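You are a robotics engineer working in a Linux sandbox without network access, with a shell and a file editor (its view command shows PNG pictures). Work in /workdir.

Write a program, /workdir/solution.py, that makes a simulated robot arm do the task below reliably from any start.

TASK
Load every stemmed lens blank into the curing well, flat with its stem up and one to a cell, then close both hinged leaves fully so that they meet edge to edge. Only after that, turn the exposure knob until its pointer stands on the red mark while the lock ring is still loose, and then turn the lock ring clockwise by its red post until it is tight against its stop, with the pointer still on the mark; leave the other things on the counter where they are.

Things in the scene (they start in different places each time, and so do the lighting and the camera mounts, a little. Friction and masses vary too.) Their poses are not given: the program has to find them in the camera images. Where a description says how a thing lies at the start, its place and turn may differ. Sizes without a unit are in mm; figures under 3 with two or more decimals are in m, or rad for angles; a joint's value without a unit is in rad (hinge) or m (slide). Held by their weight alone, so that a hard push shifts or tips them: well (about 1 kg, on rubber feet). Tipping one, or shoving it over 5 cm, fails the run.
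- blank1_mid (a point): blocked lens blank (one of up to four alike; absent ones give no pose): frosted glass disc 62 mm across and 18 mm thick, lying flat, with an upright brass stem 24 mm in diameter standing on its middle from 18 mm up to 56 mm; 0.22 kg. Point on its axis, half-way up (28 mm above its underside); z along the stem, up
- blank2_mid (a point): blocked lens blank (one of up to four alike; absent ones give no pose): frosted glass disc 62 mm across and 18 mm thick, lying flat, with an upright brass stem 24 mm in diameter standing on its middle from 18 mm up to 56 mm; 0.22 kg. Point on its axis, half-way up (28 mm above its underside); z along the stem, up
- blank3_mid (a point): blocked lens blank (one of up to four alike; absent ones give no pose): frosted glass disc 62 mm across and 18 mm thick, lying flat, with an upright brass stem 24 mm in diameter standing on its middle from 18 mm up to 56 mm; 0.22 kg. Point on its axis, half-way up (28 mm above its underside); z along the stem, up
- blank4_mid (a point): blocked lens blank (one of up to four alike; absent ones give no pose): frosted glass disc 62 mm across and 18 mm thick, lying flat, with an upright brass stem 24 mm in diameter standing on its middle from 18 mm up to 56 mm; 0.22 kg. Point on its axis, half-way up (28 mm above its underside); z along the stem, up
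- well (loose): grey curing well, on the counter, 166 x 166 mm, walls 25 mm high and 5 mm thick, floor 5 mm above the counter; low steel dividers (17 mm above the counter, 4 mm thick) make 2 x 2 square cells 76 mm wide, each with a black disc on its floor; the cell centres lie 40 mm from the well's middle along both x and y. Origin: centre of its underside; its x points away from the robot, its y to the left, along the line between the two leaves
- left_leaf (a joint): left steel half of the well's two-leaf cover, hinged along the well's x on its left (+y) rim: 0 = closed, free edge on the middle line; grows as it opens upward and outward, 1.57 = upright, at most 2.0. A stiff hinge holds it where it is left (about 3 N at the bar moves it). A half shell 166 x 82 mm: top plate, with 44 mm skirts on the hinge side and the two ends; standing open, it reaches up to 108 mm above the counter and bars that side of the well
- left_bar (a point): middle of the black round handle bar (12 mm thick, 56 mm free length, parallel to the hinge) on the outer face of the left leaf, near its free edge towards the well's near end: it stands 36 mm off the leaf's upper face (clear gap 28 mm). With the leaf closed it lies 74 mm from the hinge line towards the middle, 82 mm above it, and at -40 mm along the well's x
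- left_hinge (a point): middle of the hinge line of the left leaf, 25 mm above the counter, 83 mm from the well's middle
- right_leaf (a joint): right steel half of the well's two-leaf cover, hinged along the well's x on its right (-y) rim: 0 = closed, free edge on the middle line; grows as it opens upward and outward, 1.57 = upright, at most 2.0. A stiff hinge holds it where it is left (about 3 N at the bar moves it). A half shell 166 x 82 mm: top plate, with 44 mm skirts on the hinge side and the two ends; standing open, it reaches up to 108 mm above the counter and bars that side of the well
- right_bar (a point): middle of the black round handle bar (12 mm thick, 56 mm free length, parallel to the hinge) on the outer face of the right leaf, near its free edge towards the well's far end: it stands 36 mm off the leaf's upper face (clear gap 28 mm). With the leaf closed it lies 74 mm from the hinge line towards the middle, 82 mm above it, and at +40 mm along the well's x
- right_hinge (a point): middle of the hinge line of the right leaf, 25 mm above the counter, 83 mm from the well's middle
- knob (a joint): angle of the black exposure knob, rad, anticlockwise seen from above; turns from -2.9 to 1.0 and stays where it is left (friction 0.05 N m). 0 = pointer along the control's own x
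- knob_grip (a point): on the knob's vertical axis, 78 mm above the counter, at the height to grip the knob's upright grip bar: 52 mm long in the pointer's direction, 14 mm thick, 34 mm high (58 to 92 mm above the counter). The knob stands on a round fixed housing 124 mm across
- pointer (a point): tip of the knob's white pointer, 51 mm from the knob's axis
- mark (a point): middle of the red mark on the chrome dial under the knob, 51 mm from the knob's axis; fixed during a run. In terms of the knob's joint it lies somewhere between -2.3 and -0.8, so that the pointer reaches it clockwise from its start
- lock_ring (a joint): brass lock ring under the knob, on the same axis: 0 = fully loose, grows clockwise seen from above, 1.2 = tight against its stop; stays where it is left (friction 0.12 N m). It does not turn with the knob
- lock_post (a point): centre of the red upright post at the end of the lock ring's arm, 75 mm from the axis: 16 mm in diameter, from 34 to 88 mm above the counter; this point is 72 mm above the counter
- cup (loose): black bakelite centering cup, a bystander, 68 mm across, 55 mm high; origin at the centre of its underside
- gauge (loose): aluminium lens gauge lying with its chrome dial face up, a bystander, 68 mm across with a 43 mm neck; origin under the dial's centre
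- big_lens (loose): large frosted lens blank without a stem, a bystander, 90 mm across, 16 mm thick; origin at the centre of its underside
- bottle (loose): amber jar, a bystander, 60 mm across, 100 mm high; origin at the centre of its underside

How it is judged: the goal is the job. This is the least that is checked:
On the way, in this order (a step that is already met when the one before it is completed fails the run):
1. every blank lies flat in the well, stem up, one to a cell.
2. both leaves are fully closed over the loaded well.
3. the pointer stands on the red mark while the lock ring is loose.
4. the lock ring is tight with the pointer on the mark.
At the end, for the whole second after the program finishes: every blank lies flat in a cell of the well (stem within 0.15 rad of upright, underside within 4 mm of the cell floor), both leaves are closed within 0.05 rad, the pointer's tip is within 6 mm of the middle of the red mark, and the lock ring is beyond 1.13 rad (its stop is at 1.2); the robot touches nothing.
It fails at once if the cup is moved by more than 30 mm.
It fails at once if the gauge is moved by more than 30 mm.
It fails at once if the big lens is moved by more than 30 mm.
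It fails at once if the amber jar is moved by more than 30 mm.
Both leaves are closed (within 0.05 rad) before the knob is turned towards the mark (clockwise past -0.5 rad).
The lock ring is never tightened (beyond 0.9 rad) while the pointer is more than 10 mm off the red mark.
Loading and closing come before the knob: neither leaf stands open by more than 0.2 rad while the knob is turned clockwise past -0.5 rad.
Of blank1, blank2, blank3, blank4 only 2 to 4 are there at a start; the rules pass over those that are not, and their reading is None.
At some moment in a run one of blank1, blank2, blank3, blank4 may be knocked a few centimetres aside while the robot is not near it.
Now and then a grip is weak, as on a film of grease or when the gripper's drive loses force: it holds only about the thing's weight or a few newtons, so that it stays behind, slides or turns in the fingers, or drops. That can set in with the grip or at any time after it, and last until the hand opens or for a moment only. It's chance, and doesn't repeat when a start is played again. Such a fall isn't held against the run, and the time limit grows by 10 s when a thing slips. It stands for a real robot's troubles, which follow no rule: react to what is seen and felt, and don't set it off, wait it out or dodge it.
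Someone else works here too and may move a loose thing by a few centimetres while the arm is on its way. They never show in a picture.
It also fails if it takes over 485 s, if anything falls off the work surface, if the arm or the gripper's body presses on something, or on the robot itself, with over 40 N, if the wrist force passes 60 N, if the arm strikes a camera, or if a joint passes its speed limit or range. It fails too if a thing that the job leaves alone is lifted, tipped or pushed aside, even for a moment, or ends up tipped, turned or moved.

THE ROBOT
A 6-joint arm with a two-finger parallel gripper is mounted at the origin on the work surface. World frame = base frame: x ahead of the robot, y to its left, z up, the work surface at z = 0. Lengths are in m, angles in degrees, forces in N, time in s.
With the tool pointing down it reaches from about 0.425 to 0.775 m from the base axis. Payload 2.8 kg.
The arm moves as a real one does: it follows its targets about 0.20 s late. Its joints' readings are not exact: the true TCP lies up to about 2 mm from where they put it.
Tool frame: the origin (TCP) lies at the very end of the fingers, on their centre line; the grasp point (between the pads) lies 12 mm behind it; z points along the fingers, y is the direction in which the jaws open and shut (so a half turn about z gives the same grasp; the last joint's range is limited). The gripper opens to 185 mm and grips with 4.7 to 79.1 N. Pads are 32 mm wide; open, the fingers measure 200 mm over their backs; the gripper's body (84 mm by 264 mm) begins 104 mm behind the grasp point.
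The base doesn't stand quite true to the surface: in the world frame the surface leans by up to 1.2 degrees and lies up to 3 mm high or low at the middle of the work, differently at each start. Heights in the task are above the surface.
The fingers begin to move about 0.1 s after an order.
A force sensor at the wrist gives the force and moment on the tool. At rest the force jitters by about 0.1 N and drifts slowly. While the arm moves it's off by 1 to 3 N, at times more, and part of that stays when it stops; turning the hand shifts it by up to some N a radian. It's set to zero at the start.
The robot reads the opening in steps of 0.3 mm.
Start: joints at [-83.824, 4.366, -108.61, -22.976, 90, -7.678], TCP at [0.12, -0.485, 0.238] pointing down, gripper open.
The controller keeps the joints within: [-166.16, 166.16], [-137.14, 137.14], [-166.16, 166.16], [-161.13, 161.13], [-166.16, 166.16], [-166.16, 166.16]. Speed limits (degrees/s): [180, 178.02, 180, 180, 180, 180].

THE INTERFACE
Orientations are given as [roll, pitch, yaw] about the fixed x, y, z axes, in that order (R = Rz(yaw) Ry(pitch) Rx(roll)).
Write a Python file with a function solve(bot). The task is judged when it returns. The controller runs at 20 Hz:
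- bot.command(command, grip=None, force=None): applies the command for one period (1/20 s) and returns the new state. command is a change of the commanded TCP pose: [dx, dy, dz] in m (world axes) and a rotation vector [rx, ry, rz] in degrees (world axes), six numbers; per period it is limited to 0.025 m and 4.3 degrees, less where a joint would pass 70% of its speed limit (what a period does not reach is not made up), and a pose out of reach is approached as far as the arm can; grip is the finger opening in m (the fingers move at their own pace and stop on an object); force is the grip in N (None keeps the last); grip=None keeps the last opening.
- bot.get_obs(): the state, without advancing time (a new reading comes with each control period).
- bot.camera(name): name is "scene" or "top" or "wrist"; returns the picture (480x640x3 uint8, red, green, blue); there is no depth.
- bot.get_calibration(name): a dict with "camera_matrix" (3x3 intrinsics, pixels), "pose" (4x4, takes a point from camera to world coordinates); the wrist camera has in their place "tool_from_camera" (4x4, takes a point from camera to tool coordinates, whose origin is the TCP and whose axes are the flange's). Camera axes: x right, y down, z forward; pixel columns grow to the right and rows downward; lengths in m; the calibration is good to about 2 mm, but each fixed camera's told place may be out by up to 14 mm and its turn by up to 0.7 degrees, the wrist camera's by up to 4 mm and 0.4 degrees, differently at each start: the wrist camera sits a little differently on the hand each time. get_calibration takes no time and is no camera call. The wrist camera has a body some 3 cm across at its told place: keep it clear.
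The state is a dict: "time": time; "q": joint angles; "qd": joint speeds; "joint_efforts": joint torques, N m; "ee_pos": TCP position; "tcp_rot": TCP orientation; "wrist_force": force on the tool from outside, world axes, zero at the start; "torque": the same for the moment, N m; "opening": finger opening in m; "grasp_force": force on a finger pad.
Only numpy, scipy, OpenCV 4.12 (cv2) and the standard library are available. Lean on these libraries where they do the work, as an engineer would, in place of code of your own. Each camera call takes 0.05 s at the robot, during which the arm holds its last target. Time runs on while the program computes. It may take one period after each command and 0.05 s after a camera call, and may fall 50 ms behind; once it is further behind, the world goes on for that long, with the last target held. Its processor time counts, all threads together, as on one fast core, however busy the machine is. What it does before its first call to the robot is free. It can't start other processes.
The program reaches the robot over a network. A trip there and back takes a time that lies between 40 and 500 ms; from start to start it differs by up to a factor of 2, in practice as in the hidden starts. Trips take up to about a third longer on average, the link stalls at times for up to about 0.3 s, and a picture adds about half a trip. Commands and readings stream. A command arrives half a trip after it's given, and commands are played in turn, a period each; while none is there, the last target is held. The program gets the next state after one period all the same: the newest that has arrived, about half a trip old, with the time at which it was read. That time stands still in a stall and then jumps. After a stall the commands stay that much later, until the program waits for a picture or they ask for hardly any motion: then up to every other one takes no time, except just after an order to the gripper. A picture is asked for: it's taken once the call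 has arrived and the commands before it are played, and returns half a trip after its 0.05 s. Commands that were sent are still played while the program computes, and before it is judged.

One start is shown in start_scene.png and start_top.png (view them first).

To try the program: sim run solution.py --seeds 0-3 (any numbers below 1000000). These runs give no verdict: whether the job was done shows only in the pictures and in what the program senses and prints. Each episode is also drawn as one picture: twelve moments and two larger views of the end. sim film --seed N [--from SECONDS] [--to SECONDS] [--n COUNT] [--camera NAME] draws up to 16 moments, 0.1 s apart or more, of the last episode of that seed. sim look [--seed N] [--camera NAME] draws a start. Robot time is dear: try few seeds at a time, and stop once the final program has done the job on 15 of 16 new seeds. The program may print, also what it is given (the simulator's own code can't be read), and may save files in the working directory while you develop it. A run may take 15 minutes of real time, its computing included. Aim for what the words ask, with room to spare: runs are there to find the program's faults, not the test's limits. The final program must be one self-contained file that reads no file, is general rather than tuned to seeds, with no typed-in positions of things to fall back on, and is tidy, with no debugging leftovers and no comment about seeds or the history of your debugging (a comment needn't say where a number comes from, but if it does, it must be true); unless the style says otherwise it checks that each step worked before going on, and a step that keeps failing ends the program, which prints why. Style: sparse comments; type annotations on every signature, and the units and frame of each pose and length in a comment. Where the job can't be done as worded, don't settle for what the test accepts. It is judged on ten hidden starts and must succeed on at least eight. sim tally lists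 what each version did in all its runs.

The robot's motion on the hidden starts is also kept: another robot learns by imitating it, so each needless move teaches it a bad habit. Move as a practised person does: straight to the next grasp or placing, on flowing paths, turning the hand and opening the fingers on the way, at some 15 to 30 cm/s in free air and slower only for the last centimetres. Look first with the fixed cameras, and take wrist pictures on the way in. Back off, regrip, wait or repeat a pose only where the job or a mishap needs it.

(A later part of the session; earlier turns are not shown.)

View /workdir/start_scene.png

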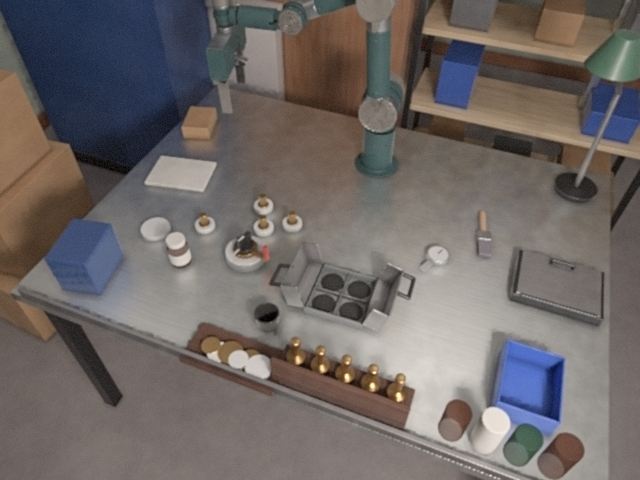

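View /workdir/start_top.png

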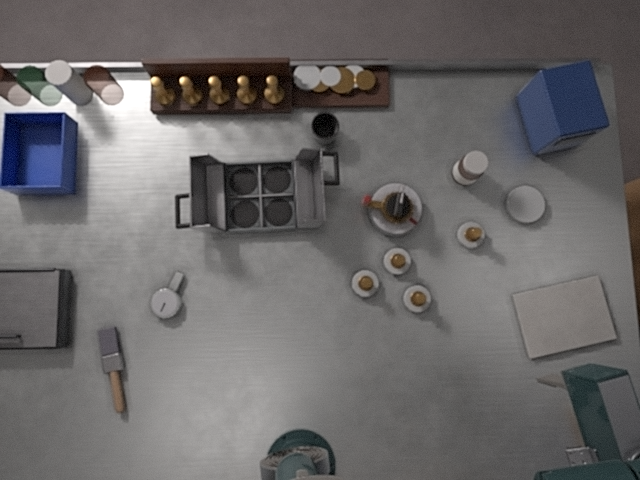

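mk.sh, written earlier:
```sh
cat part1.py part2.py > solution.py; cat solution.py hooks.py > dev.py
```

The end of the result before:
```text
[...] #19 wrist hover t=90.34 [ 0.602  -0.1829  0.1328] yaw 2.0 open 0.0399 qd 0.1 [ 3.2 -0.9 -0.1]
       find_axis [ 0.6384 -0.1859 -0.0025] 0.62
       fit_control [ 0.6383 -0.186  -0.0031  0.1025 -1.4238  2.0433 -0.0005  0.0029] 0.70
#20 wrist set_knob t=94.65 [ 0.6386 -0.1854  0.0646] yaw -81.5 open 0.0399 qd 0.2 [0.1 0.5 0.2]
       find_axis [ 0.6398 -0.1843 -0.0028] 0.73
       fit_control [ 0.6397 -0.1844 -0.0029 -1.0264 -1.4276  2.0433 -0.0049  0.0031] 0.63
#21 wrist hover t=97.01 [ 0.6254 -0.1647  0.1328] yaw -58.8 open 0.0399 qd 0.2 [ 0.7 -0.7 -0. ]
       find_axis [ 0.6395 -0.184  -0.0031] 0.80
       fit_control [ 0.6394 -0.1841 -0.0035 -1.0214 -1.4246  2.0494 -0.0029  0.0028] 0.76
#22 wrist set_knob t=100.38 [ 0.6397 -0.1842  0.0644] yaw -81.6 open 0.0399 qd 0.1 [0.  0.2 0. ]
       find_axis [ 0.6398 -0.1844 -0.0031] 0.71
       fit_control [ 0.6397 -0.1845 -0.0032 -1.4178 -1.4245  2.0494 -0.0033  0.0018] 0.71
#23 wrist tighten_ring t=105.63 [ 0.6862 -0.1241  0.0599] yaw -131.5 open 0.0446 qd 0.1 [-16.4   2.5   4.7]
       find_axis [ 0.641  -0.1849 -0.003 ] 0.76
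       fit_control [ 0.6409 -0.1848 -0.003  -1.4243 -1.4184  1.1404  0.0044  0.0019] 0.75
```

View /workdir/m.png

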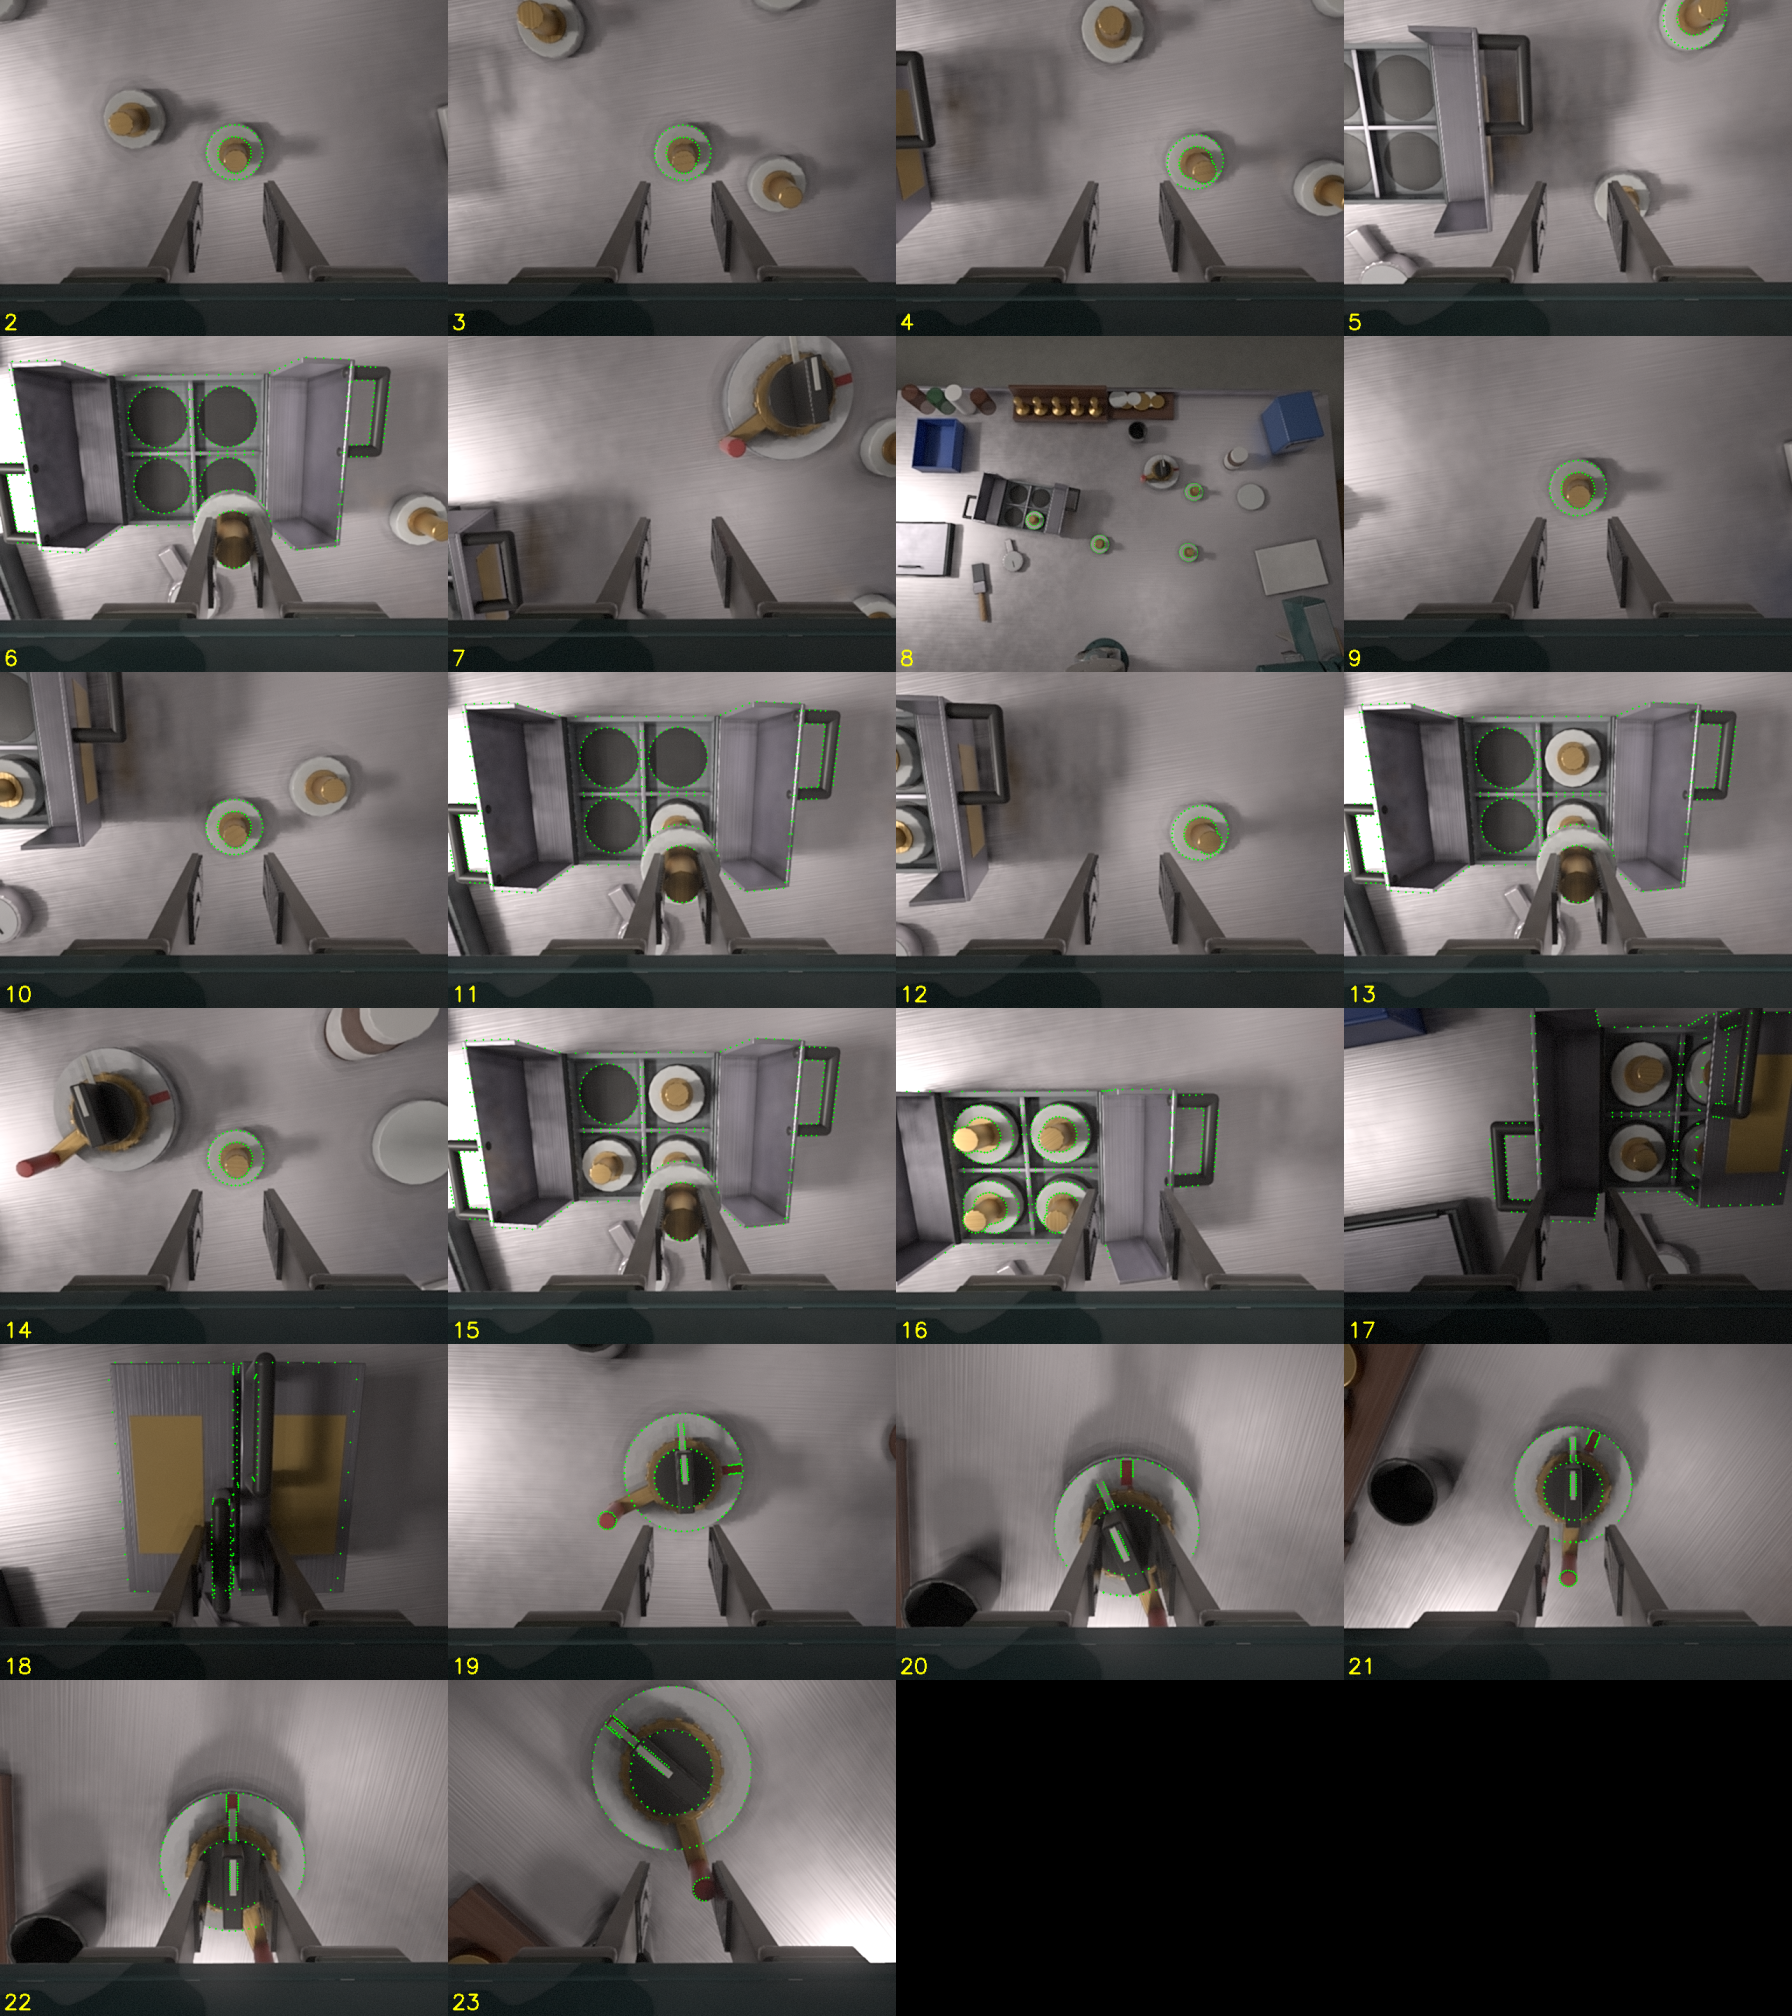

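```bash
cd /workdir; cp data/r_86908.pkl data/ajar.pkl; cat > t8.py <<'E'
from t7 import *
for fn in ('r_19030','r_55930','r_74597','r_60760'):
    R=pickle.load(open(f'data/{fn}.pkl','rb'));k=max(i for i,s in enumerate(R['shots']) if s[3]=='close_leaves');v,a=mkview(R,k)
    x=[f for f in R['fits'] if f[0]==k][-1][2];w=Well((*x,0,0)[:8])
    for side in (1,-1):
        P=w.leaf_pose(side)
        def model(p): 
            c=[(p[0],p[2],LEAF_H),(p[1],p[2],LEAF_H),(p[1],p[3],LEAF_H),(p[0],p[3],LEAF_H)]
            return placed(P,np.vstack([line(c[i],c[(i+1)%4],BRASS,1,12) for i in range(4)]))
        print(fn,side,v.fit(model,[-.05,.05,.014,.06],[.01]*4,(12,6,3)))
E
python3 t8.py
```

```text
r_19030 1 Fit(values=array([-0.0506,  0.0522,  0.0102,  0.0616]), support=np.float64(0.9743589743589743))
r_19030 -1 Fit(values=array([-0.0505,  0.051 ,  0.0081,  0.0598]), support=np.float64(0.85))
r_55930 1 Fit(values=array([-0.0488,  0.0558,  0.0082,  0.0604]), support=np.float64(1.0))
r_55930 -1 Fit(values=array([-0.0542,  0.0492,  0.0095,  0.0603]), support=np.float64(0.9743589743589743))
r_74597 1 Fit(values=array([-0.0502,  0.0525,  0.0098,  0.0609]), support=np.float64(0.975))
r_74597 -1 Fit(values=array([-0.051 ,  0.0502,  0.0095,  0.0596]), support=np.float64(0.95))
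r_60760 1 Fit(values=array([-0.05  ,  0.0519,  0.0094,  0.0612]), support=np.float64(0.9))
r_60760 -1 Fit(values=array([-0.0525,  0.0501,  0.0089,  0.0614]), support=np.float64(1.0))
```

```bash
cd /workdir; python3 - <<'E'
from ed import F
f=F('part1.py')
f.rep("    ANGLE = {",'''    LABEL = np.vstack([strip((-0.05, 0.035, LEAF_H), (0.05, 0.035, LEAF_H), (0, 0.0255, 0), BRASS, 1, 14),
                       strip((0, 0.011, LEAF_H), (0, 0.059, LEAF_H), (-0.051, 0, 0), BRASS, 1, 6)])
    ANGLE = {''')
f.rep('''((1, 3), (5, 7), (1, 5))]
''','''((1, 3), (5, 7), (1, 5))]
        if eye[2] > LEAF_H + 0.1:
            shell += [self.LABEL]
''')
f.rep('''            return view.match(placed(well.leaf_pose(side), well.leaf_edges(view, side)))[0]
''','''            edges = placed(well.leaf_pose(side), well.leaf_edges(view, side))
            return view.match(edges)[0] * len(edges)
''')
f.save()
f=F('part2.py')
f.between("            seen = well.with_seen_leaf","        self.well, support",'''            seen = well.with_seen_leaf(view, side, np.arange(-0.04, 2.03, 0.02))
            if abs(seen.angle(side) - well.angle(side)) > 0.12 or seen.angle(side) < 1.0:
                well = seen
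''')
f.between("    def close_leaves","    def look_at_control",'''    def leaves_meet(self) -> bool:
        view = self.arm.look()
        for side in (LEFT, RIGHT):
            self.well = self.well.with_seen_leaf(view, side, np.arange(-0.1, 0.8, 0.01))
        self.well, support = self.well.fitted(view, self.filled, 0.003, 0.001)
        return support > 0.5 and self.well.angle(LEFT) + self.well.angle(RIGHT) < SHUT

    def close_leaves(self) -> None:
        """Close the right leaf, over which the hand stands, and then the left."""
        side = RIGHT
        for _ in range(2 + TRIES):
            if self.swing_leaf(side) and self.well.angle(-side) < 0.06:
                if self.leaves_meet():
                    return
                print("the leaves do not meet yet")
            side = LEFT if self.well.angle(LEFT) > self.well.angle(RIGHT) else RIGHT
            self.look_at_leaf(side)
        raise Failure("the leaves could not be closed")

''')
f.rep("self.measure_well(view, (side,))","self.measure_well(view, (side, -side) if self.well.angle(-side) < 1.0 else (side,))")
f.between("    def nearest_blank","    def survey",'''    def nearest_blank(self, view: View, place: Array) -> Array | None:
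        """World pose of the blank nearest to a world place (m), passing over those known to be elsewhere."""
        others = [*self.loose, *(self.well.cell(index) for index in self.filled)]
        for _, *spot in sorted((gap(spot, place), *spot) for spot in view.brass_spots()):
            known = any(gap(spot, other) < min(0.035, gap(spot, place)) for other in others)
            if not known and gap(spot, place) < 0.15 and gap(spot, self.control) > DIAL_R:
                blank = self.blank_at(view, np.array(spot))
                if blank is not None:
                    return blank
        return None

    def approach_blank(self, place: Array) -> Array | None:
        """Come over a world place (m) and return the world pose of the blank near it."""
        self.arm.grip(STEM_OPENING, STEM_FORCE)
        for back in (0.02, 0.07):  # m; the fingers hide what lies behind the TCP
            view = self.hover(self.above(place - back * heading(self.well.yaw), HOVER_H, self.well.yaw))
            if self.well.covers(place):
                self.measure_well(view)
            blank = self.nearest_blank(view, place)
            if blank is not None:
                return blank
        return None

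''')
f.between("        self.arm.grip(STEM_OPENING, STEM_FORCE)\n        view = self.hover(self.above(place, HOVER_H","        if blank is None:","        blank = self.approach_blank(place)\n")
f.rep("        lookout = self.above(apply(self.well.pose, (-0.04, -0.04, 0)), CARRY_H, self.well.yaw)\n","        cell = self.next_cell()\n        lookout = self.above(self.well.cell(cell), CARRY_H, self.well.yaw)\n")
f.rep("self.set_down(view, np","self.set_down(view, cell, np")
f.rep("def set_down(self, view: View, expected","def set_down(self, view: View, cell: int, expected")
f.rep("into the next free cell.\"\"\"\n        tool","into a cell.\"\"\"\n        tool")
f.rep("        cell = min(set(range(len(CELLS))) - self.filled)\n","")
f.rep("    def load_blank",'''    def next_cell(self) -> int:
        """The farthest of the cells still needed, so that no blank is carried over a loaded one."""
        free = sorted(set(range(len(CELLS))) - self.filled)
        return free[self.count - len(self.filled) - 1]

    def load_blank''')
f.save()
E
sh mk.sh; sed -i "s/'close_leaves')/'close_leaves' or s[3]=='leaves_meet')/" end.py; cat > t9.py <<'E'
from t7 import *
import time
for fn,n in (('r_19030',2),('r_55930',3),('r_74597',2),('r_60760',4),('ajar',4)):
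    R=pickle.load(open(f'data/{fn}.pkl','rb'));k=max(i for i,s in enumerate(R['shots']) if s[3]=='close_leaves')
    j=Job.__new__(Job);j.filled=set(range(n));j.counter=Counter();j.well_measured=True
    for f in R['fits']:
        if f[0]>1 and f[0]<k-2 and f[3]>.6 and f[1] in('fit_blank','fitted'): j.counter.add(f[2][:3],.003)
    x=[f for f in R['fits'] if f[0]==k-2 and f[1]=='fitted'][-1][2];j.well=Well((*x,0,0)[:8]).with_angle(RIGHT,0)
    v=mkview(R,k-1)[0];t=time.time();j.measure_well(v,(LEFT,RIGHT));print(fn,j.well.values,j.well.fitted(v,j.filled,.001,.0003)[1],time.time()-t)
    v,j.arm=mkview(R,k);j.well=j.well.with_angle(LEFT,0);t=time.time();print('   ',j.leaves_meet(),j.well.values,j.well.fitted(v,j.filled,.001,.0003)[1],time.time()-t)
E
python3 t9.py
```

```text
r_19030 [ 0.489   0.2802 -0.0012  0.1747  1.6399  0.0277  0.0005  0.0008] 0.672782874617737 0.5112102031707764
    False [ 0.4885  0.2783 -0.0026  0.1726 -0.0082  0.0428  0.0002  0.0021] 0.7091633466135459 0.16621947288513184
r_55930 [ 0.6037  0.186   0.0007 -0.1351  1.6315  0.0033  0.0117 -0.0059] 0.6048951048951049 0.1514880657196045
    True [ 0.6026  0.185  -0.002  -0.1395  0.0155 -0.0027  0.0113 -0.0053] 0.6411290322580645 0.11612820625305176
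r_74597 [ 0.6138  0.1738 -0.0007  0.0276  1.8452 -0.0064  0.0152 -0.0104] 0.7065868263473054 0.14519929885864258
    True [ 0.6133  0.1726 -0.0018  0.0214  0.0104 -0.0156  0.0108 -0.0106] 0.556 0.12677478790283203
r_60760 [ 0.6791  0.1153 -0.0003 -0.0711  1.611   0.0022  0.0135 -0.0056] 0.5953307392996109 0.13903188705444336
    True [ 0.6789  0.1143  0.0009 -0.0757 -0.0009 -0.009   0.015  -0.0053] 0.5983606557377049 0.12182044982910156
ajar [ 0.5104  0.2844 -0.0005 -0.1367  1.7178  0.0702  0.0028  0.0029] 0.620817843866171 0.2147660255432129
    False [ 0.5098  0.2832 -0.0011 -0.1392  0.0041  0.0673 -0.0008  0.0048] 0.544 0.17514777183532715
```

```bash
cd /workdir; python3 - <<'E'
from ed import F
f=F('part2.py');f.rep("return support > 0.5 and","return support > 0.4 and");f.save()
f=F('hooks.py')
f.rep("        ST['t']+=1;at,dur,op=ST['p']\n","""        ST['t']+=1;at,dur,op=ST['p']
        if callable(at):
            j=ST['job']
            if not at(apply(np.linalg.inv(j.well.pose),j.arm.target[:3])): return k
            at=ST['t'];ST['p']=(at,dur,op)
""")
f.rep("if 'MISCHIEF' in globals(): MISCHIEF(j)","ST['job']=j\n        if 'MISCHIEF' in globals(): MISCHIEF(j)")
f.save()
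E
sh mk.sh; cp dev.py dev2.py; cat >> dev2.py <<'E'
PLAN={('blank',0):(lambda p:p[1]>.035,4,.026),('blank',1):(lambda p:p[1]>0.02 and p[2]<.12,4,.026),('blank',2):(lambda p:p[1]>-.075,4,.026),('blank',4):(lambda p:p[1]>-.13,4,.026)}
E
sim run dev2.py --seeds 12 | tee last.txt;  python3 show.py $(grep -o 'data/r_.*pkl' last.txt)
```

View /workdir/m.png

```text
seed 12: stopped at 22.50 s: the force at the wrist passed 60 N (22.5 s, 0.41 s of it while the program computed)
  peaks (forces smoothed over 0.04 s; joint_speed as a share of its limit): {'wrist_N': 71.38, 'joint_speed': 0.42}; upsets: ['blank2 knocked at 15.7 s']
  printed:
    inject blank 0 (<function <lambda> at 0x7fb58f248a40>, 4, 0.026)
    a blank slipped out of the fingers
    inject blank 1 (<function <lambda> at 0x7fb58f248ae0>, 4, 0.026)
    Traceback (most recent call last):
      File "/workdir/dev2.py", line 1140, in solve
        j.run()
        ~~~~~^^
      File "/workdir/dev2.py", line 1102, in run
        self.load()
        ~~~~~~~~~^^
      File "/workdir/dev2.py", line 963, in load
        self.load_blank(self.loose.pop(nearest))
        ~~~~~~~~~~~~~~~^^^^^^^^^^^^^^^^^^^^^^^^^
      File "/workdir/dev2.py", line 924, in load_blank
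        self.set_down(view, cell, np.linalg.inv(frame(grasp[:3], hand_turn(grasp).as_matrix())) @ blank)
        ~~~~~~~~~~~~~^^^^^^^^^^^^^^^^^^^^^^^^^^^^^^^^^^^^^^^^^^^^^^^^^^^^^^^^^^^^^^^^^^^^^^^^^^^^^^^^^^^
      File "/workdir/dev2.py", line 936, in set_down
        self.arm.hold(0.15)
        ~~~~~~~~~~~~~^^^^^^
      File "/workdir/dev2.py", line 720, in hold
        self.send(self.target)
        ~~~~~~~~~^^^^^^^^^^^^^
      File "/workdir/dev2.py", line 715, in send
        self.state = self.bot.command([*(pose[:3] - self.target[:3]), *turn], **self.order)
                     ~~~~~~~~~~~~~~~~^^^^^^^^^^^^^^^^^^^^^^^^^^^^^^^^^^^^^^^^^^^^^^^^^^^^^^
      File "/workdir/dev2.py", line 1129, in command
        o=s.b.command(c,**k); REC['log'].append((np.array(c),k,o,sys._getframe(3).f_code.co_name)); return o
    Over: ended
    
    data/r_49834.pkl
seed 12 drawn, picture: /workdir/pics/film_11_12.png
1 run
#0 wrist __init__ t=0.53 [ 0.1197 -0.4853  0.2381] yaw -76.1 open 0.1847 qd 0.2 [-0.1  0.  -0.1]
       calibrate_wrist [ 0.0009 -0.0001 -0.0036 -0.0011] 1.00
#1 top __init__ t=1.30 [ 0.1197 -0.4853  0.2382] yaw -76.1 open 0.1847 qd 0.2 [-0.2  0.2  0. ]
#2 wrist hover t=4.58 [ 0.3068 -0.3238  0.1359] yaw -7.0 open 0.0440 qd 0.2 [ 0.8 -0.8  0.1]
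       fit_blank [ 0.3264 -0.3383 -0.0019 -0.     -0.0025] 0.68
#3 wrist load_blank t=10.81 [0.5704 0.3334 0.1652] yaw -7.0 open 0.0003 qd 0.2 [ 0.7 -0.9  0.3]
#4 wrist hover t=12.49 [0.5507 0.336  0.1356] yaw -7.0 open 0.0440 qd 0.2 [ 0.8 -0.7  0.2]
       fitted [ 0.5226  0.2908 -0.0044 -0.1145  1.7763  1.7535 -0.0042 -0.0145] 0.79
       fitted [ 0.5226  0.2908 -0.0044 -0.1144  1.776   1.7709 -0.0059 -0.0166] 0.78
       fit_blank [0.5705 0.3231 0.0029 0.0014 0.0004] 0.68
#5 wrist hover t=15.75 [ 0.3988 -0.0781  0.1324] yaw -6.5 open 0.0440 qd 0.3 [ 0.8 -0.7  0.1]
       fit_blank [ 0.4183 -0.0922 -0.0019  0.0008 -0.0029] 0.66
#6 wrist load_blank t=20.99 [0.4873 0.3347 0.1611] yaw -6.6 open 0.0237 qd 0.2 [ 0.6 -0.8 -1.8]
       held_blank [-0.0005 -0.0293] 0.79
       fitted [ 0.5234  0.2919 -0.0035 -0.1143  1.7652  1.7495 -0.0068 -0.0133] 0.78
       fitted [ 0.5234  0.2919 -0.0035 -0.1142  1.7641  1.75   -0.0076 -0.0155] 0.79
```

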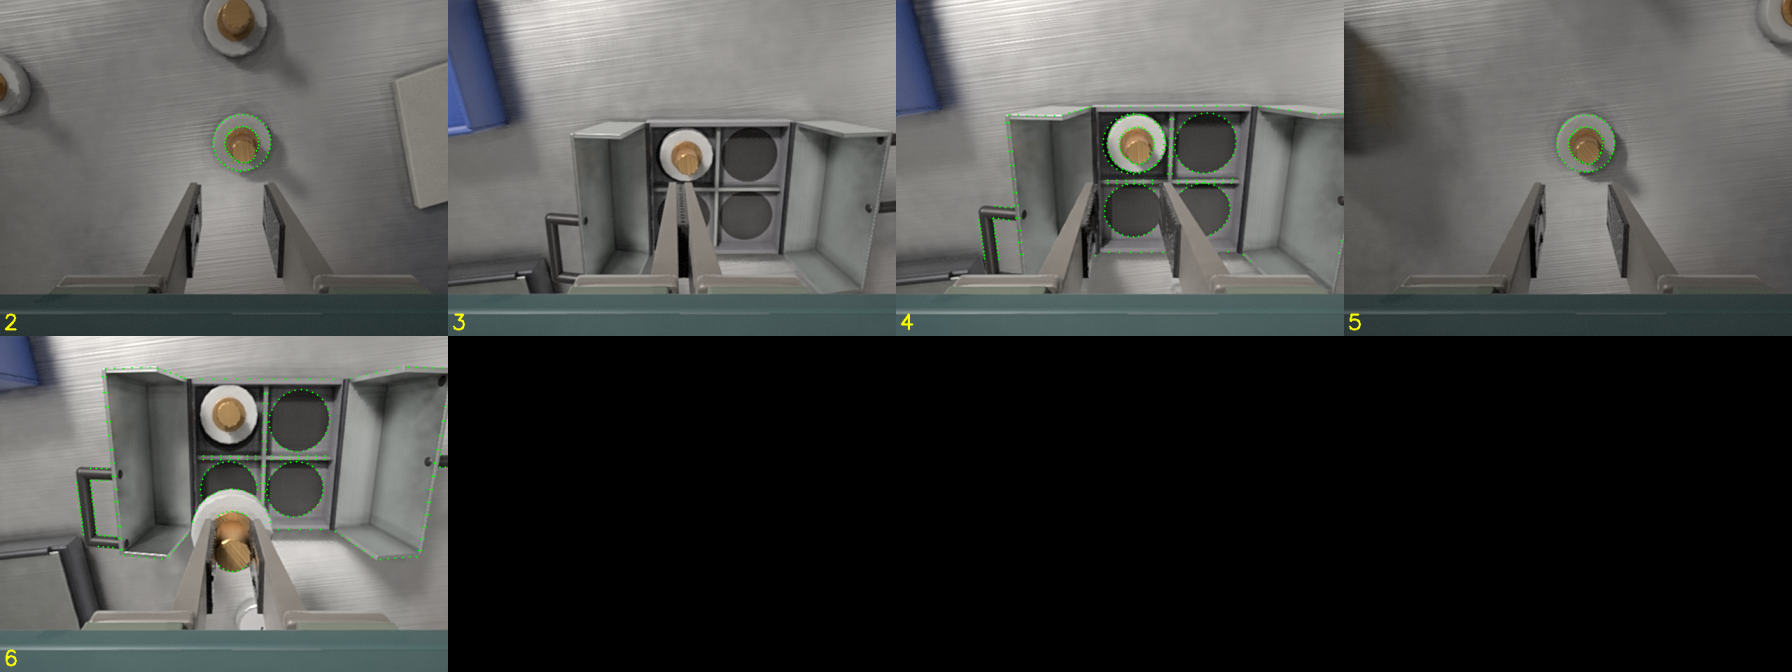

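```bash
cd /workdir; python3 - <<'E'
import pickle,numpy as np
np.set_printoptions(precision=4,suppress=True,linewidth=200)
R=pickle.load(open('data/r_49834.pkl','rb'))
for c,k,o,w in R['log'][-28:]: print(round(o['time'],2),c[2].round(4),k,o['ee_pos'][2].round(4),o['opening'],o['wrist_force'][2].round(1))
from ed import F
f=F('part2.py')
f.between('        """Follow the stops; brake','    def look(','''        """Follow the stops and return True, or give up on a mishap or a hard contact."""
        poses, calm = timed_path(self.target, stops), np.linalg.norm(self.force())
        for index, pose in enumerate(poses):
            sinking = pose[2] < self.target[2] - gap(pose, self.target)
            self.send(pose)
            blocked = np.linalg.norm(self.force()) > calm + FORCE_LIMIT
            if blocked or (mishap and mishap(self.state)):
                if blocked or sinking:
                    reached = np.linalg.norm(poses[:index + 1, :3] - self.state["ee_pos"], axis=1).argmin()
                    ticks = np.arange(index - 1, max(reached - 3, -1), -1.0)
                else:
                    ticks = index + np.cumsum([0.75, 0.5, 0.3, 0.1])
                for tick in ticks:
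                    self.send(np.array([np.interp(tick, np.arange(len(poses)), column) for column in poses.T]))
                return False
        return True

''')
f.rep("slow: float) -> bool:","slow: float, mishap: Callable[[State], bool] | None = None) -> bool:")
f.rep("Stop(goal, NEAR_SPEED)])","Stop(goal, NEAR_SPEED)], mishap)")
f.rep('''        self.descend(goal, goal[2] + 0.095, 0.02)
''','''        if not self.descend(goal, goal[2] + 0.095, 0.02, stem_lost):
            print("a blank was not set down as planned")
            return self.loose.append(self.well.cell(cell))
''')
f.save()
f=F('hooks.py');f.rep("print(traceback.format_exc())","print(traceback.format_exc()[-500:])");f.rep("print('inject',kind,n,ST['p'])","print('inject',kind,n)");f.save()
E
sh mk.sh; cp dev.py dev2.py; cat >> dev2.py <<'E'
PLAN={('blank',0):(lambda p:p[1]>-.13,4,.026),('blank',1):(lambda p:p[1]>-.075,4,.026),('blank',2):(lambda p:p[1]>-.0,4,.026)}
E
sim run dev2.py --seeds 12 | tee last.txt;  python3 show.py $(grep -o 'data/r_.*pkl' last.txt)
```

View /workdir/m.png

```text
20.1 0.0 {} 0.16 0.023712 -1.6
20.15 0.0 {} 0.1598 0.023712 -1.5
20.2 0.0 {} 0.1597 0.023712 -1.4
21.04 -0.0001 {} 0.1611 0.023712 -1.8
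21.09 -0.0005 {} 0.1611 0.023712 -1.8
21.12 -0.0016 {} 0.1611 0.023712 -1.8
21.18 -0.0034 {} 0.1611 0.023712 -1.9
21.23 -0.0056 {} 0.1611 0.023712 -1.9
21.29 -0.0079 {} 0.1611 0.023712 -1.9
21.34 -0.0101 {} 0.1611 0.023712 -1.9
21.38 -0.012 {} 0.1611 0.023712 -1.8
21.43 -0.0132 {} 0.1611 0.023712 -1.9
21.47 -0.0132 {'grip': 0.026} 0.1611 0.023712 -1.9
21.53 -0.0119 {} 0.1611 0.023712 -1.9
21.59 -0.0099 {} 0.1611 0.023712 -1.8
21.64 -0.0077 {} 0.161 0.023712 -1.5
21.69 -0.0058 {'grip': 0.0} 0.1607 0.023712 -1.3
21.73 -0.0046 {} 0.1603 0.023712 -1.2
21.76 -0.0041 {} 0.1597 0.023712 -2.6
21.83 -0.004 {} 0.1578 0.023712 0.5
21.89 -0.004 {} 0.1524 0.023712 -0.1
21.93 -0.0037 {} 0.1464 0.023712 0.5
21.99 -0.0029 {} 0.1359 0.023712 0.1
22.03 -0.0017 {} 0.1271 0.023712 -0.5
22.09 -0.0006 {} 0.1136 0.025272 0.2
22.13 -0.0001 {} 0.1037 0.025584 -0.1
22.18 -0.0 {} 0.0941 0.025896 0.1
22.23 0.0 {} 0.0839 0.025896 -0.5
seed 12: ran (21.51 s, 0.54 s of it while the program computed)
  peaks (forces smoothed over 0.04 s; joint_speed as a share of its limit): {'wrist_N': 4.44, 'joint_speed': 0.36}; upsets: ['blank2 knocked at 16.0 s']
  printed:
    inject blank 0
    a blank slipped out of the fingers
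    stopped: a blank is not standing anywhere within reach
    data/r_49834.pkl
seed 12 drawn, picture: /workdir/pics/film_12_12.png
1 run
#0 wrist __init__ t=0.53 [ 0.1197 -0.4853  0.2381] yaw -76.1 open 0.1847 qd 0.2 [-0.1  0.  -0.1]
       calibrate_wrist [ 0.0009 -0.0001 -0.0036 -0.0011] 1.00
#1 top __init__ t=1.30 [ 0.1197 -0.4853  0.2382] yaw -76.1 open 0.1847 qd 0.2 [-0.2  0.2  0. ]
#2 wrist hover t=4.53 [ 0.3068 -0.3238  0.1359] yaw -7.0 open 0.0440 qd 0.1 [ 0.7 -0.7  0. ]
       fit_blank [ 0.3265 -0.3382 -0.0018  0.0001 -0.0029] 0.66
#3 wrist load_blank t=10.76 [0.5704 0.3333 0.1652] yaw -7.0 open 0.0003 qd 0.2 [ 0.7 -0.9  0.2]
#4 wrist hover t=12.43 [0.5508 0.3359 0.1355] yaw -7.0 open 0.0440 qd 0.2 [ 0.6 -0.9  0.2]
       fitted [ 0.5221  0.2906 -0.0045 -0.1154  1.764   1.7734 -0.0026 -0.0113] 0.74
       fitted [ 0.5221  0.2906 -0.0046 -0.1142  1.7673  1.8081 -0.006  -0.0155] 0.77
#5 wrist hover t=14.29 [0.5009 0.3412 0.1305] yaw -6.6 open 0.0440 qd 0.2 [ 0.9 -0.8  0.3]
       fitted [ 0.5223  0.2908 -0.0031 -0.1163  1.7635  1.8488 -0.001  -0.0109] 0.70
       fitted [ 0.5223  0.2908 -0.003  -0.1169  1.7638  1.8545  0.0009 -0.0128] 0.69
#6 top survey t=19.89 [ 0.1197 -0.4847  0.238 ] yaw -76.1 open 0.0440 qd 0.3 [-0.   0.1  0.1]
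```

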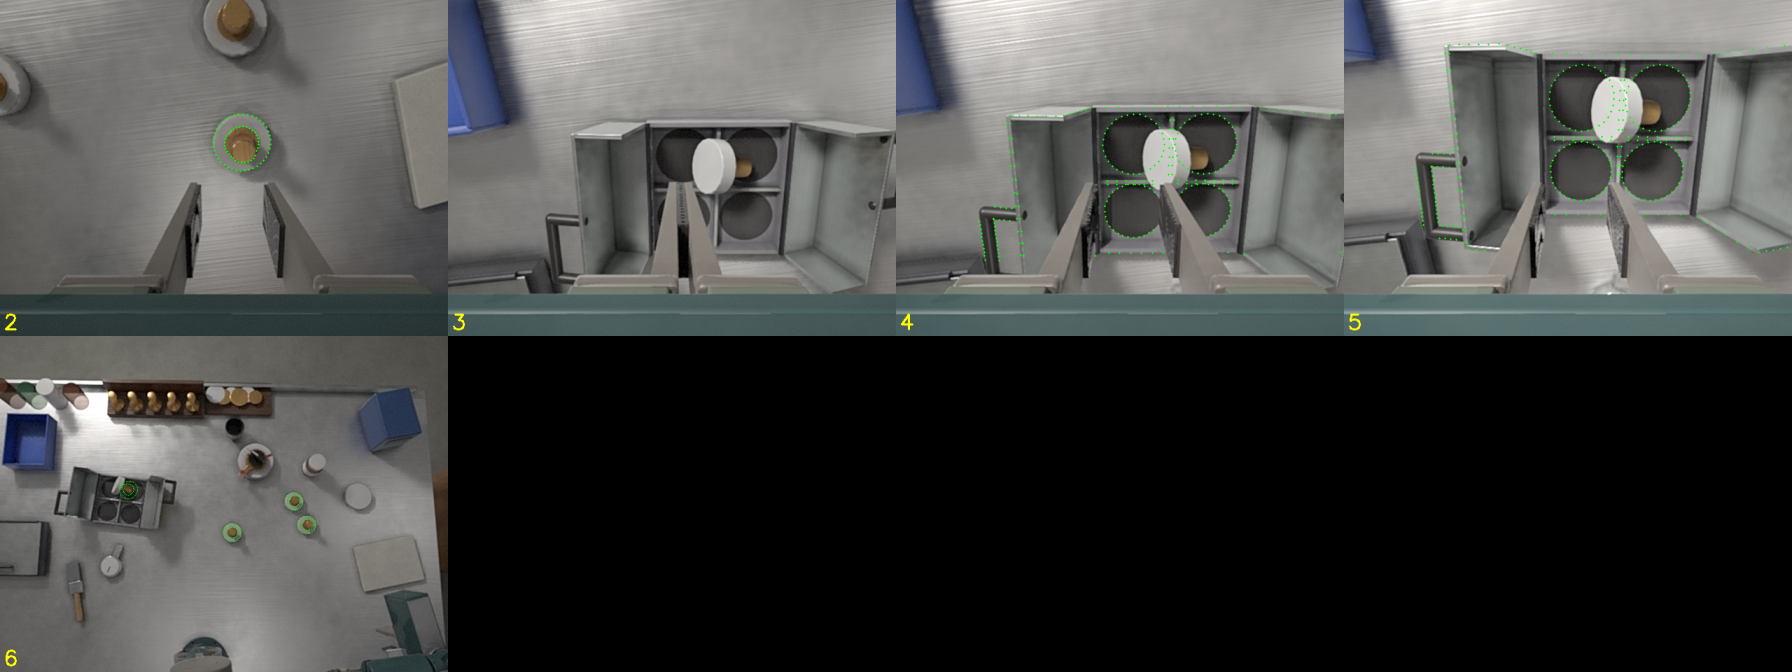

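```bash
cd /workdir; python3 - <<'E'
from ed import F
f=F('part2.py')
f.between("        well, _ = well.fitted","        if support < 0.35",'''        well, _ = well.fitted(view, self.filled, 0.01, doubt)
        guesses = [well]
        for side in leaves:
            guesses.append(guesses[-1].with_seen_leaf(view, side, np.arange(-0.04, 2.03, 0.02)))
        self.well, support = max((g.fitted(view, self.filled, 0.01, doubt) for g in guesses), key=itemgetter(1))
''')
f.save()
f=F('part1.py');f.rep("import attrgetter","import attrgetter, itemgetter");f.save()
E
sh mk.sh; cat > t10.py <<'E'
from t7 import *
import time
rng=np.random.default_rng(0)
for fn,n in (('r_19030',2),('r_55930',3),('r_74597',2),('r_60760',4),('ajar',4)):
    R=pickle.load(open(f'data/{fn}.pkl','rb'));S=R['shots'];k=max(i for i,s in enumerate(S) if s[3]=='close_leaves')
    ids=[i for i,s in enumerate(S) if s[3]=='load_blank' and any(f[0]==i and f[1]=='fitted' for f in R['fits'])]+[k-2,k-1]
    for m,i in enumerate(ids):
        x=[f for f in R['fits'] if f[0]==i and f[1]=='fitted'][-1][2];v,a=mkview(R,i);errs=[]
        if i<k-2: v.hide(cylinder_points(a.tool()@frame((0,0,.031),rot(np.pi)),DISC_R,0,DISC_H))
        for trial in range(5):
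            j=Job.__new__(Job);j.filled=set(range(min(m,n)));j.counter=Counter();j.well_measured=True
            for f in R['fits']:
                if f[0]>1 and f[0]<=min(i,k-3) and f[3]>.6 and f[1] in('fit_blank','fitted'): j.counter.add(f[2][:3],.003)
            j.well=Well((*x,0,0)[:8]).moved(heading(rng.uniform(0,6.3))*rng.uniform(.008,.05)*(trial>0),rng.uniform(-.2,.2)*(trial>1))
            t=time.time()
            try: j.measure_well(v,() if i<k-2 else (RIGHT,) if i==k-2 else (LEFT,RIGHT));d=j.well.values[:6]-x[:6];errs.append('%.1f/%.3f/%.2f,%.2f'%(np.hypot(*d[:2])*1e3,d[3],d[4],d[5]))
            except Failure: errs.append('FAIL')
        print(fn,i,errs,'%.2f'%(time.time()-t))
E
python3 t10.py
```

```text
r_19030 3 ['0.2/0.001/-0.00,-0.04', '0.2/0.001/-0.00,-0.04', '0.2/0.001/-0.00,-0.04', '0.2/0.001/-0.00,-0.04', '0.2/0.001/-0.00,-0.04'] 0.56
r_19030 5 ['0.2/-0.002/-0.02,-0.02', '0.2/-0.002/-0.02,-0.02', '0.2/-0.002/-0.02,-0.02', '0.2/-0.002/-0.02,-0.02', '0.2/-0.002/-0.02,-0.02'] 0.27
r_19030 6 ['0.1/-0.001/-0.01,0.00', '0.2/-0.001/-0.01,0.00', '0.3/-0.003/-0.02,0.03', '0.1/-0.001/-0.01,0.00', '0.3/-0.003/-0.02,0.03'] 0.34
r_19030 7 ['0.3/0.005/0.00,0.00', '0.4/0.005/0.00,0.00', '0.4/0.005/0.00,0.00', '0.4/0.005/0.00,0.00', '0.4/0.005/0.00,0.00'] 0.47
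r_55930 3 ['0.0/0.000/0.00,-0.00', '0.0/0.000/0.00,-0.00', '0.0/-0.000/0.00,-0.00', '0.1/0.000/0.00,-0.00', '0.0/-0.000/0.00,-0.00'] 0.30
r_55930 5 ['0.0/0.000/0.00,-0.00', '0.0/0.000/0.00,-0.01', '0.0/-0.001/0.00,-0.05', '0.0/0.000/0.00,-0.01', '0.0/0.000/0.00,-0.01'] 0.29
r_55930 7 ['0.0/0.000/-0.00,0.00', '0.1/-0.001/-0.00,-0.04', '0.0/0.000/-0.00,0.00', '0.1/-0.001/-0.00,-0.04', '0.1/-0.002/-0.00,-0.04'] 0.27
r_55930 8 ['0.1/0.002/0.03,-0.01', '0.2/0.001/0.03,-0.01', '0.2/0.001/0.04,-0.01', '0.2/0.002/0.04,-0.00', '0.2/0.002/0.03,-0.02'] 0.33
r_55930 9 ['1.5/-0.003/-0.02,-0.02', '1.5/-0.003/-0.02,-0.02', '1.4/-0.003/-0.02,-0.02', '1.5/-0.003/-0.02,-0.02', '1.4/-0.003/-0.02,-0.02'] 0.44
r_74597 3 ['0.0/-0.000/0.00,-0.00', '0.0/-0.000/0.00,-0.00', '0.0/-0.000/0.00,-0.00', '0.0/-0.000/0.00,-0.00', '0.0/-0.000/0.00,-0.00'] 0.34
r_74597 5 ['0.0/-0.000/0.00,-0.00', '0.0/-0.000/0.00,-0.00', '0.0/0.000/0.00,-0.00', '0.0/0.000/0.00,-0.00', '0.0/0.000/0.00,-0.00'] 0.33
r_74597 6 ['0.2/-0.002/0.00,-0.01', '0.2/-0.001/0.00,-0.01', '0.2/-0.002/0.01,-0.01', '0.1/-0.002/0.00,-0.01', '0.2/-0.002/0.00,-0.01'] 0.31
r_74597 7 ['0.5/-0.001/0.01,-0.02', '0.4/-0.000/0.02,-0.01', '0.5/-0.001/0.01,-0.01', '0.4/-0.001/0.01,-0.01', '0.4/-0.001/0.01,-0.01'] 0.50
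r_60760 3 ['0.1/0.002/0.05,-0.01', '0.1/0.002/0.05,-0.01', '0.1/0.002/0.05,-0.01', '0.1/0.002/0.05,-0.01', '0.1/0.002/0.05,-0.01'] 0.32
r_60760 5 ['0.0/0.000/0.00,-0.00', '0.0/0.000/0.00,-0.00', '0.0/0.000/0.00,-0.00', '0.0/0.000/0.00,-0.00', '0.0/0.000/0.00,-0.00'] 0.28
r_60760 7 ['0.0/-0.000/-0.00,0.00', '0.0/-0.000/-0.00,0.00', '0.0/-0.000/-0.00,0.00', '0.0/-0.000/-0.00,0.00', '0.0/-0.000/-0.00,-0.00'] 0.28
r_60760 9 ['0.0/-0.000/0.00,-0.00', '0.0/0.000/0.00,-0.00', '0.0/-0.000/0.00,-0.00', '0.0/0.000/0.00,-0.00', '0.0/-0.000/0.00,-0.00'] 0.23
r_60760 10 ['0.1/-0.000/0.01,-0.01', '0.1/-0.000/0.01,-0.00', '0.1/0.000/0.01,-0.01', '0.1/0.000/0.01,-0.01', '0.1/0.000/0.01,-0.01'] 0.32
r_60760 11 ['0.4/-0.000/-0.00,-0.01', '0.3/0.000/0.00,-0.00', '0.3/-0.000/0.00,-0.00', '0.5/0.000/0.00,-0.01', '0.4/-0.001/0.00,-0.00'] 0.40
ajar 6 ['0.1/-0.000/0.00,-0.00', '0.0/-0.000/0.00,-0.00', '0.0/-0.000/0.00,-0.00', '0.1/-0.000/0.00,-0.00', '0.1/-0.000/0.00,-0.01'] 0.26
ajar 11 ['0.0/0.000/0.00,-0.00', '0.0/0.000/0.00,-0.00', '0.0/0.000/0.00,-0.00', '0.0/0.000/0.00,-0.00', '0.0/0.000/0.00,-0.00'] 0.33
ajar 13 ['0.0/0.000/-0.00,0.00', '0.0/-0.000/0.00,0.00', '0.0/-0.000/-0.00,0.00', '0.0/0.000/-0.00,0.00', '0.0/0.000/-0.00,0.00'] 0.25
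ajar 15 ['0.0/0.000/0.00,-0.00', '0.0/-0.000/0.00,-0.00', '0.0/0.000/0.00,0.00', '0.0/0.000/0.00,0.00', '0.0/0.000/0.00,-0.00'] 0.26
ajar 16 ['0.0/0.001/0.01,0.00', '0.0/0.001/0.01,0.00', '0.0/0.001/0.01,0.00', '0.1/0.001/0.01,0.00', '0.0/0.001/0.01,0.00'] 0.27
ajar 17 ['0.1/0.002/-0.00,0.08', '0.1/0.002/-0.00,0.08', '0.1/0.002/-0.00,0.08', '0.1/0.002/-0.00,0.08', '0.1/0.001/-0.00,0.08'] 0.42
```

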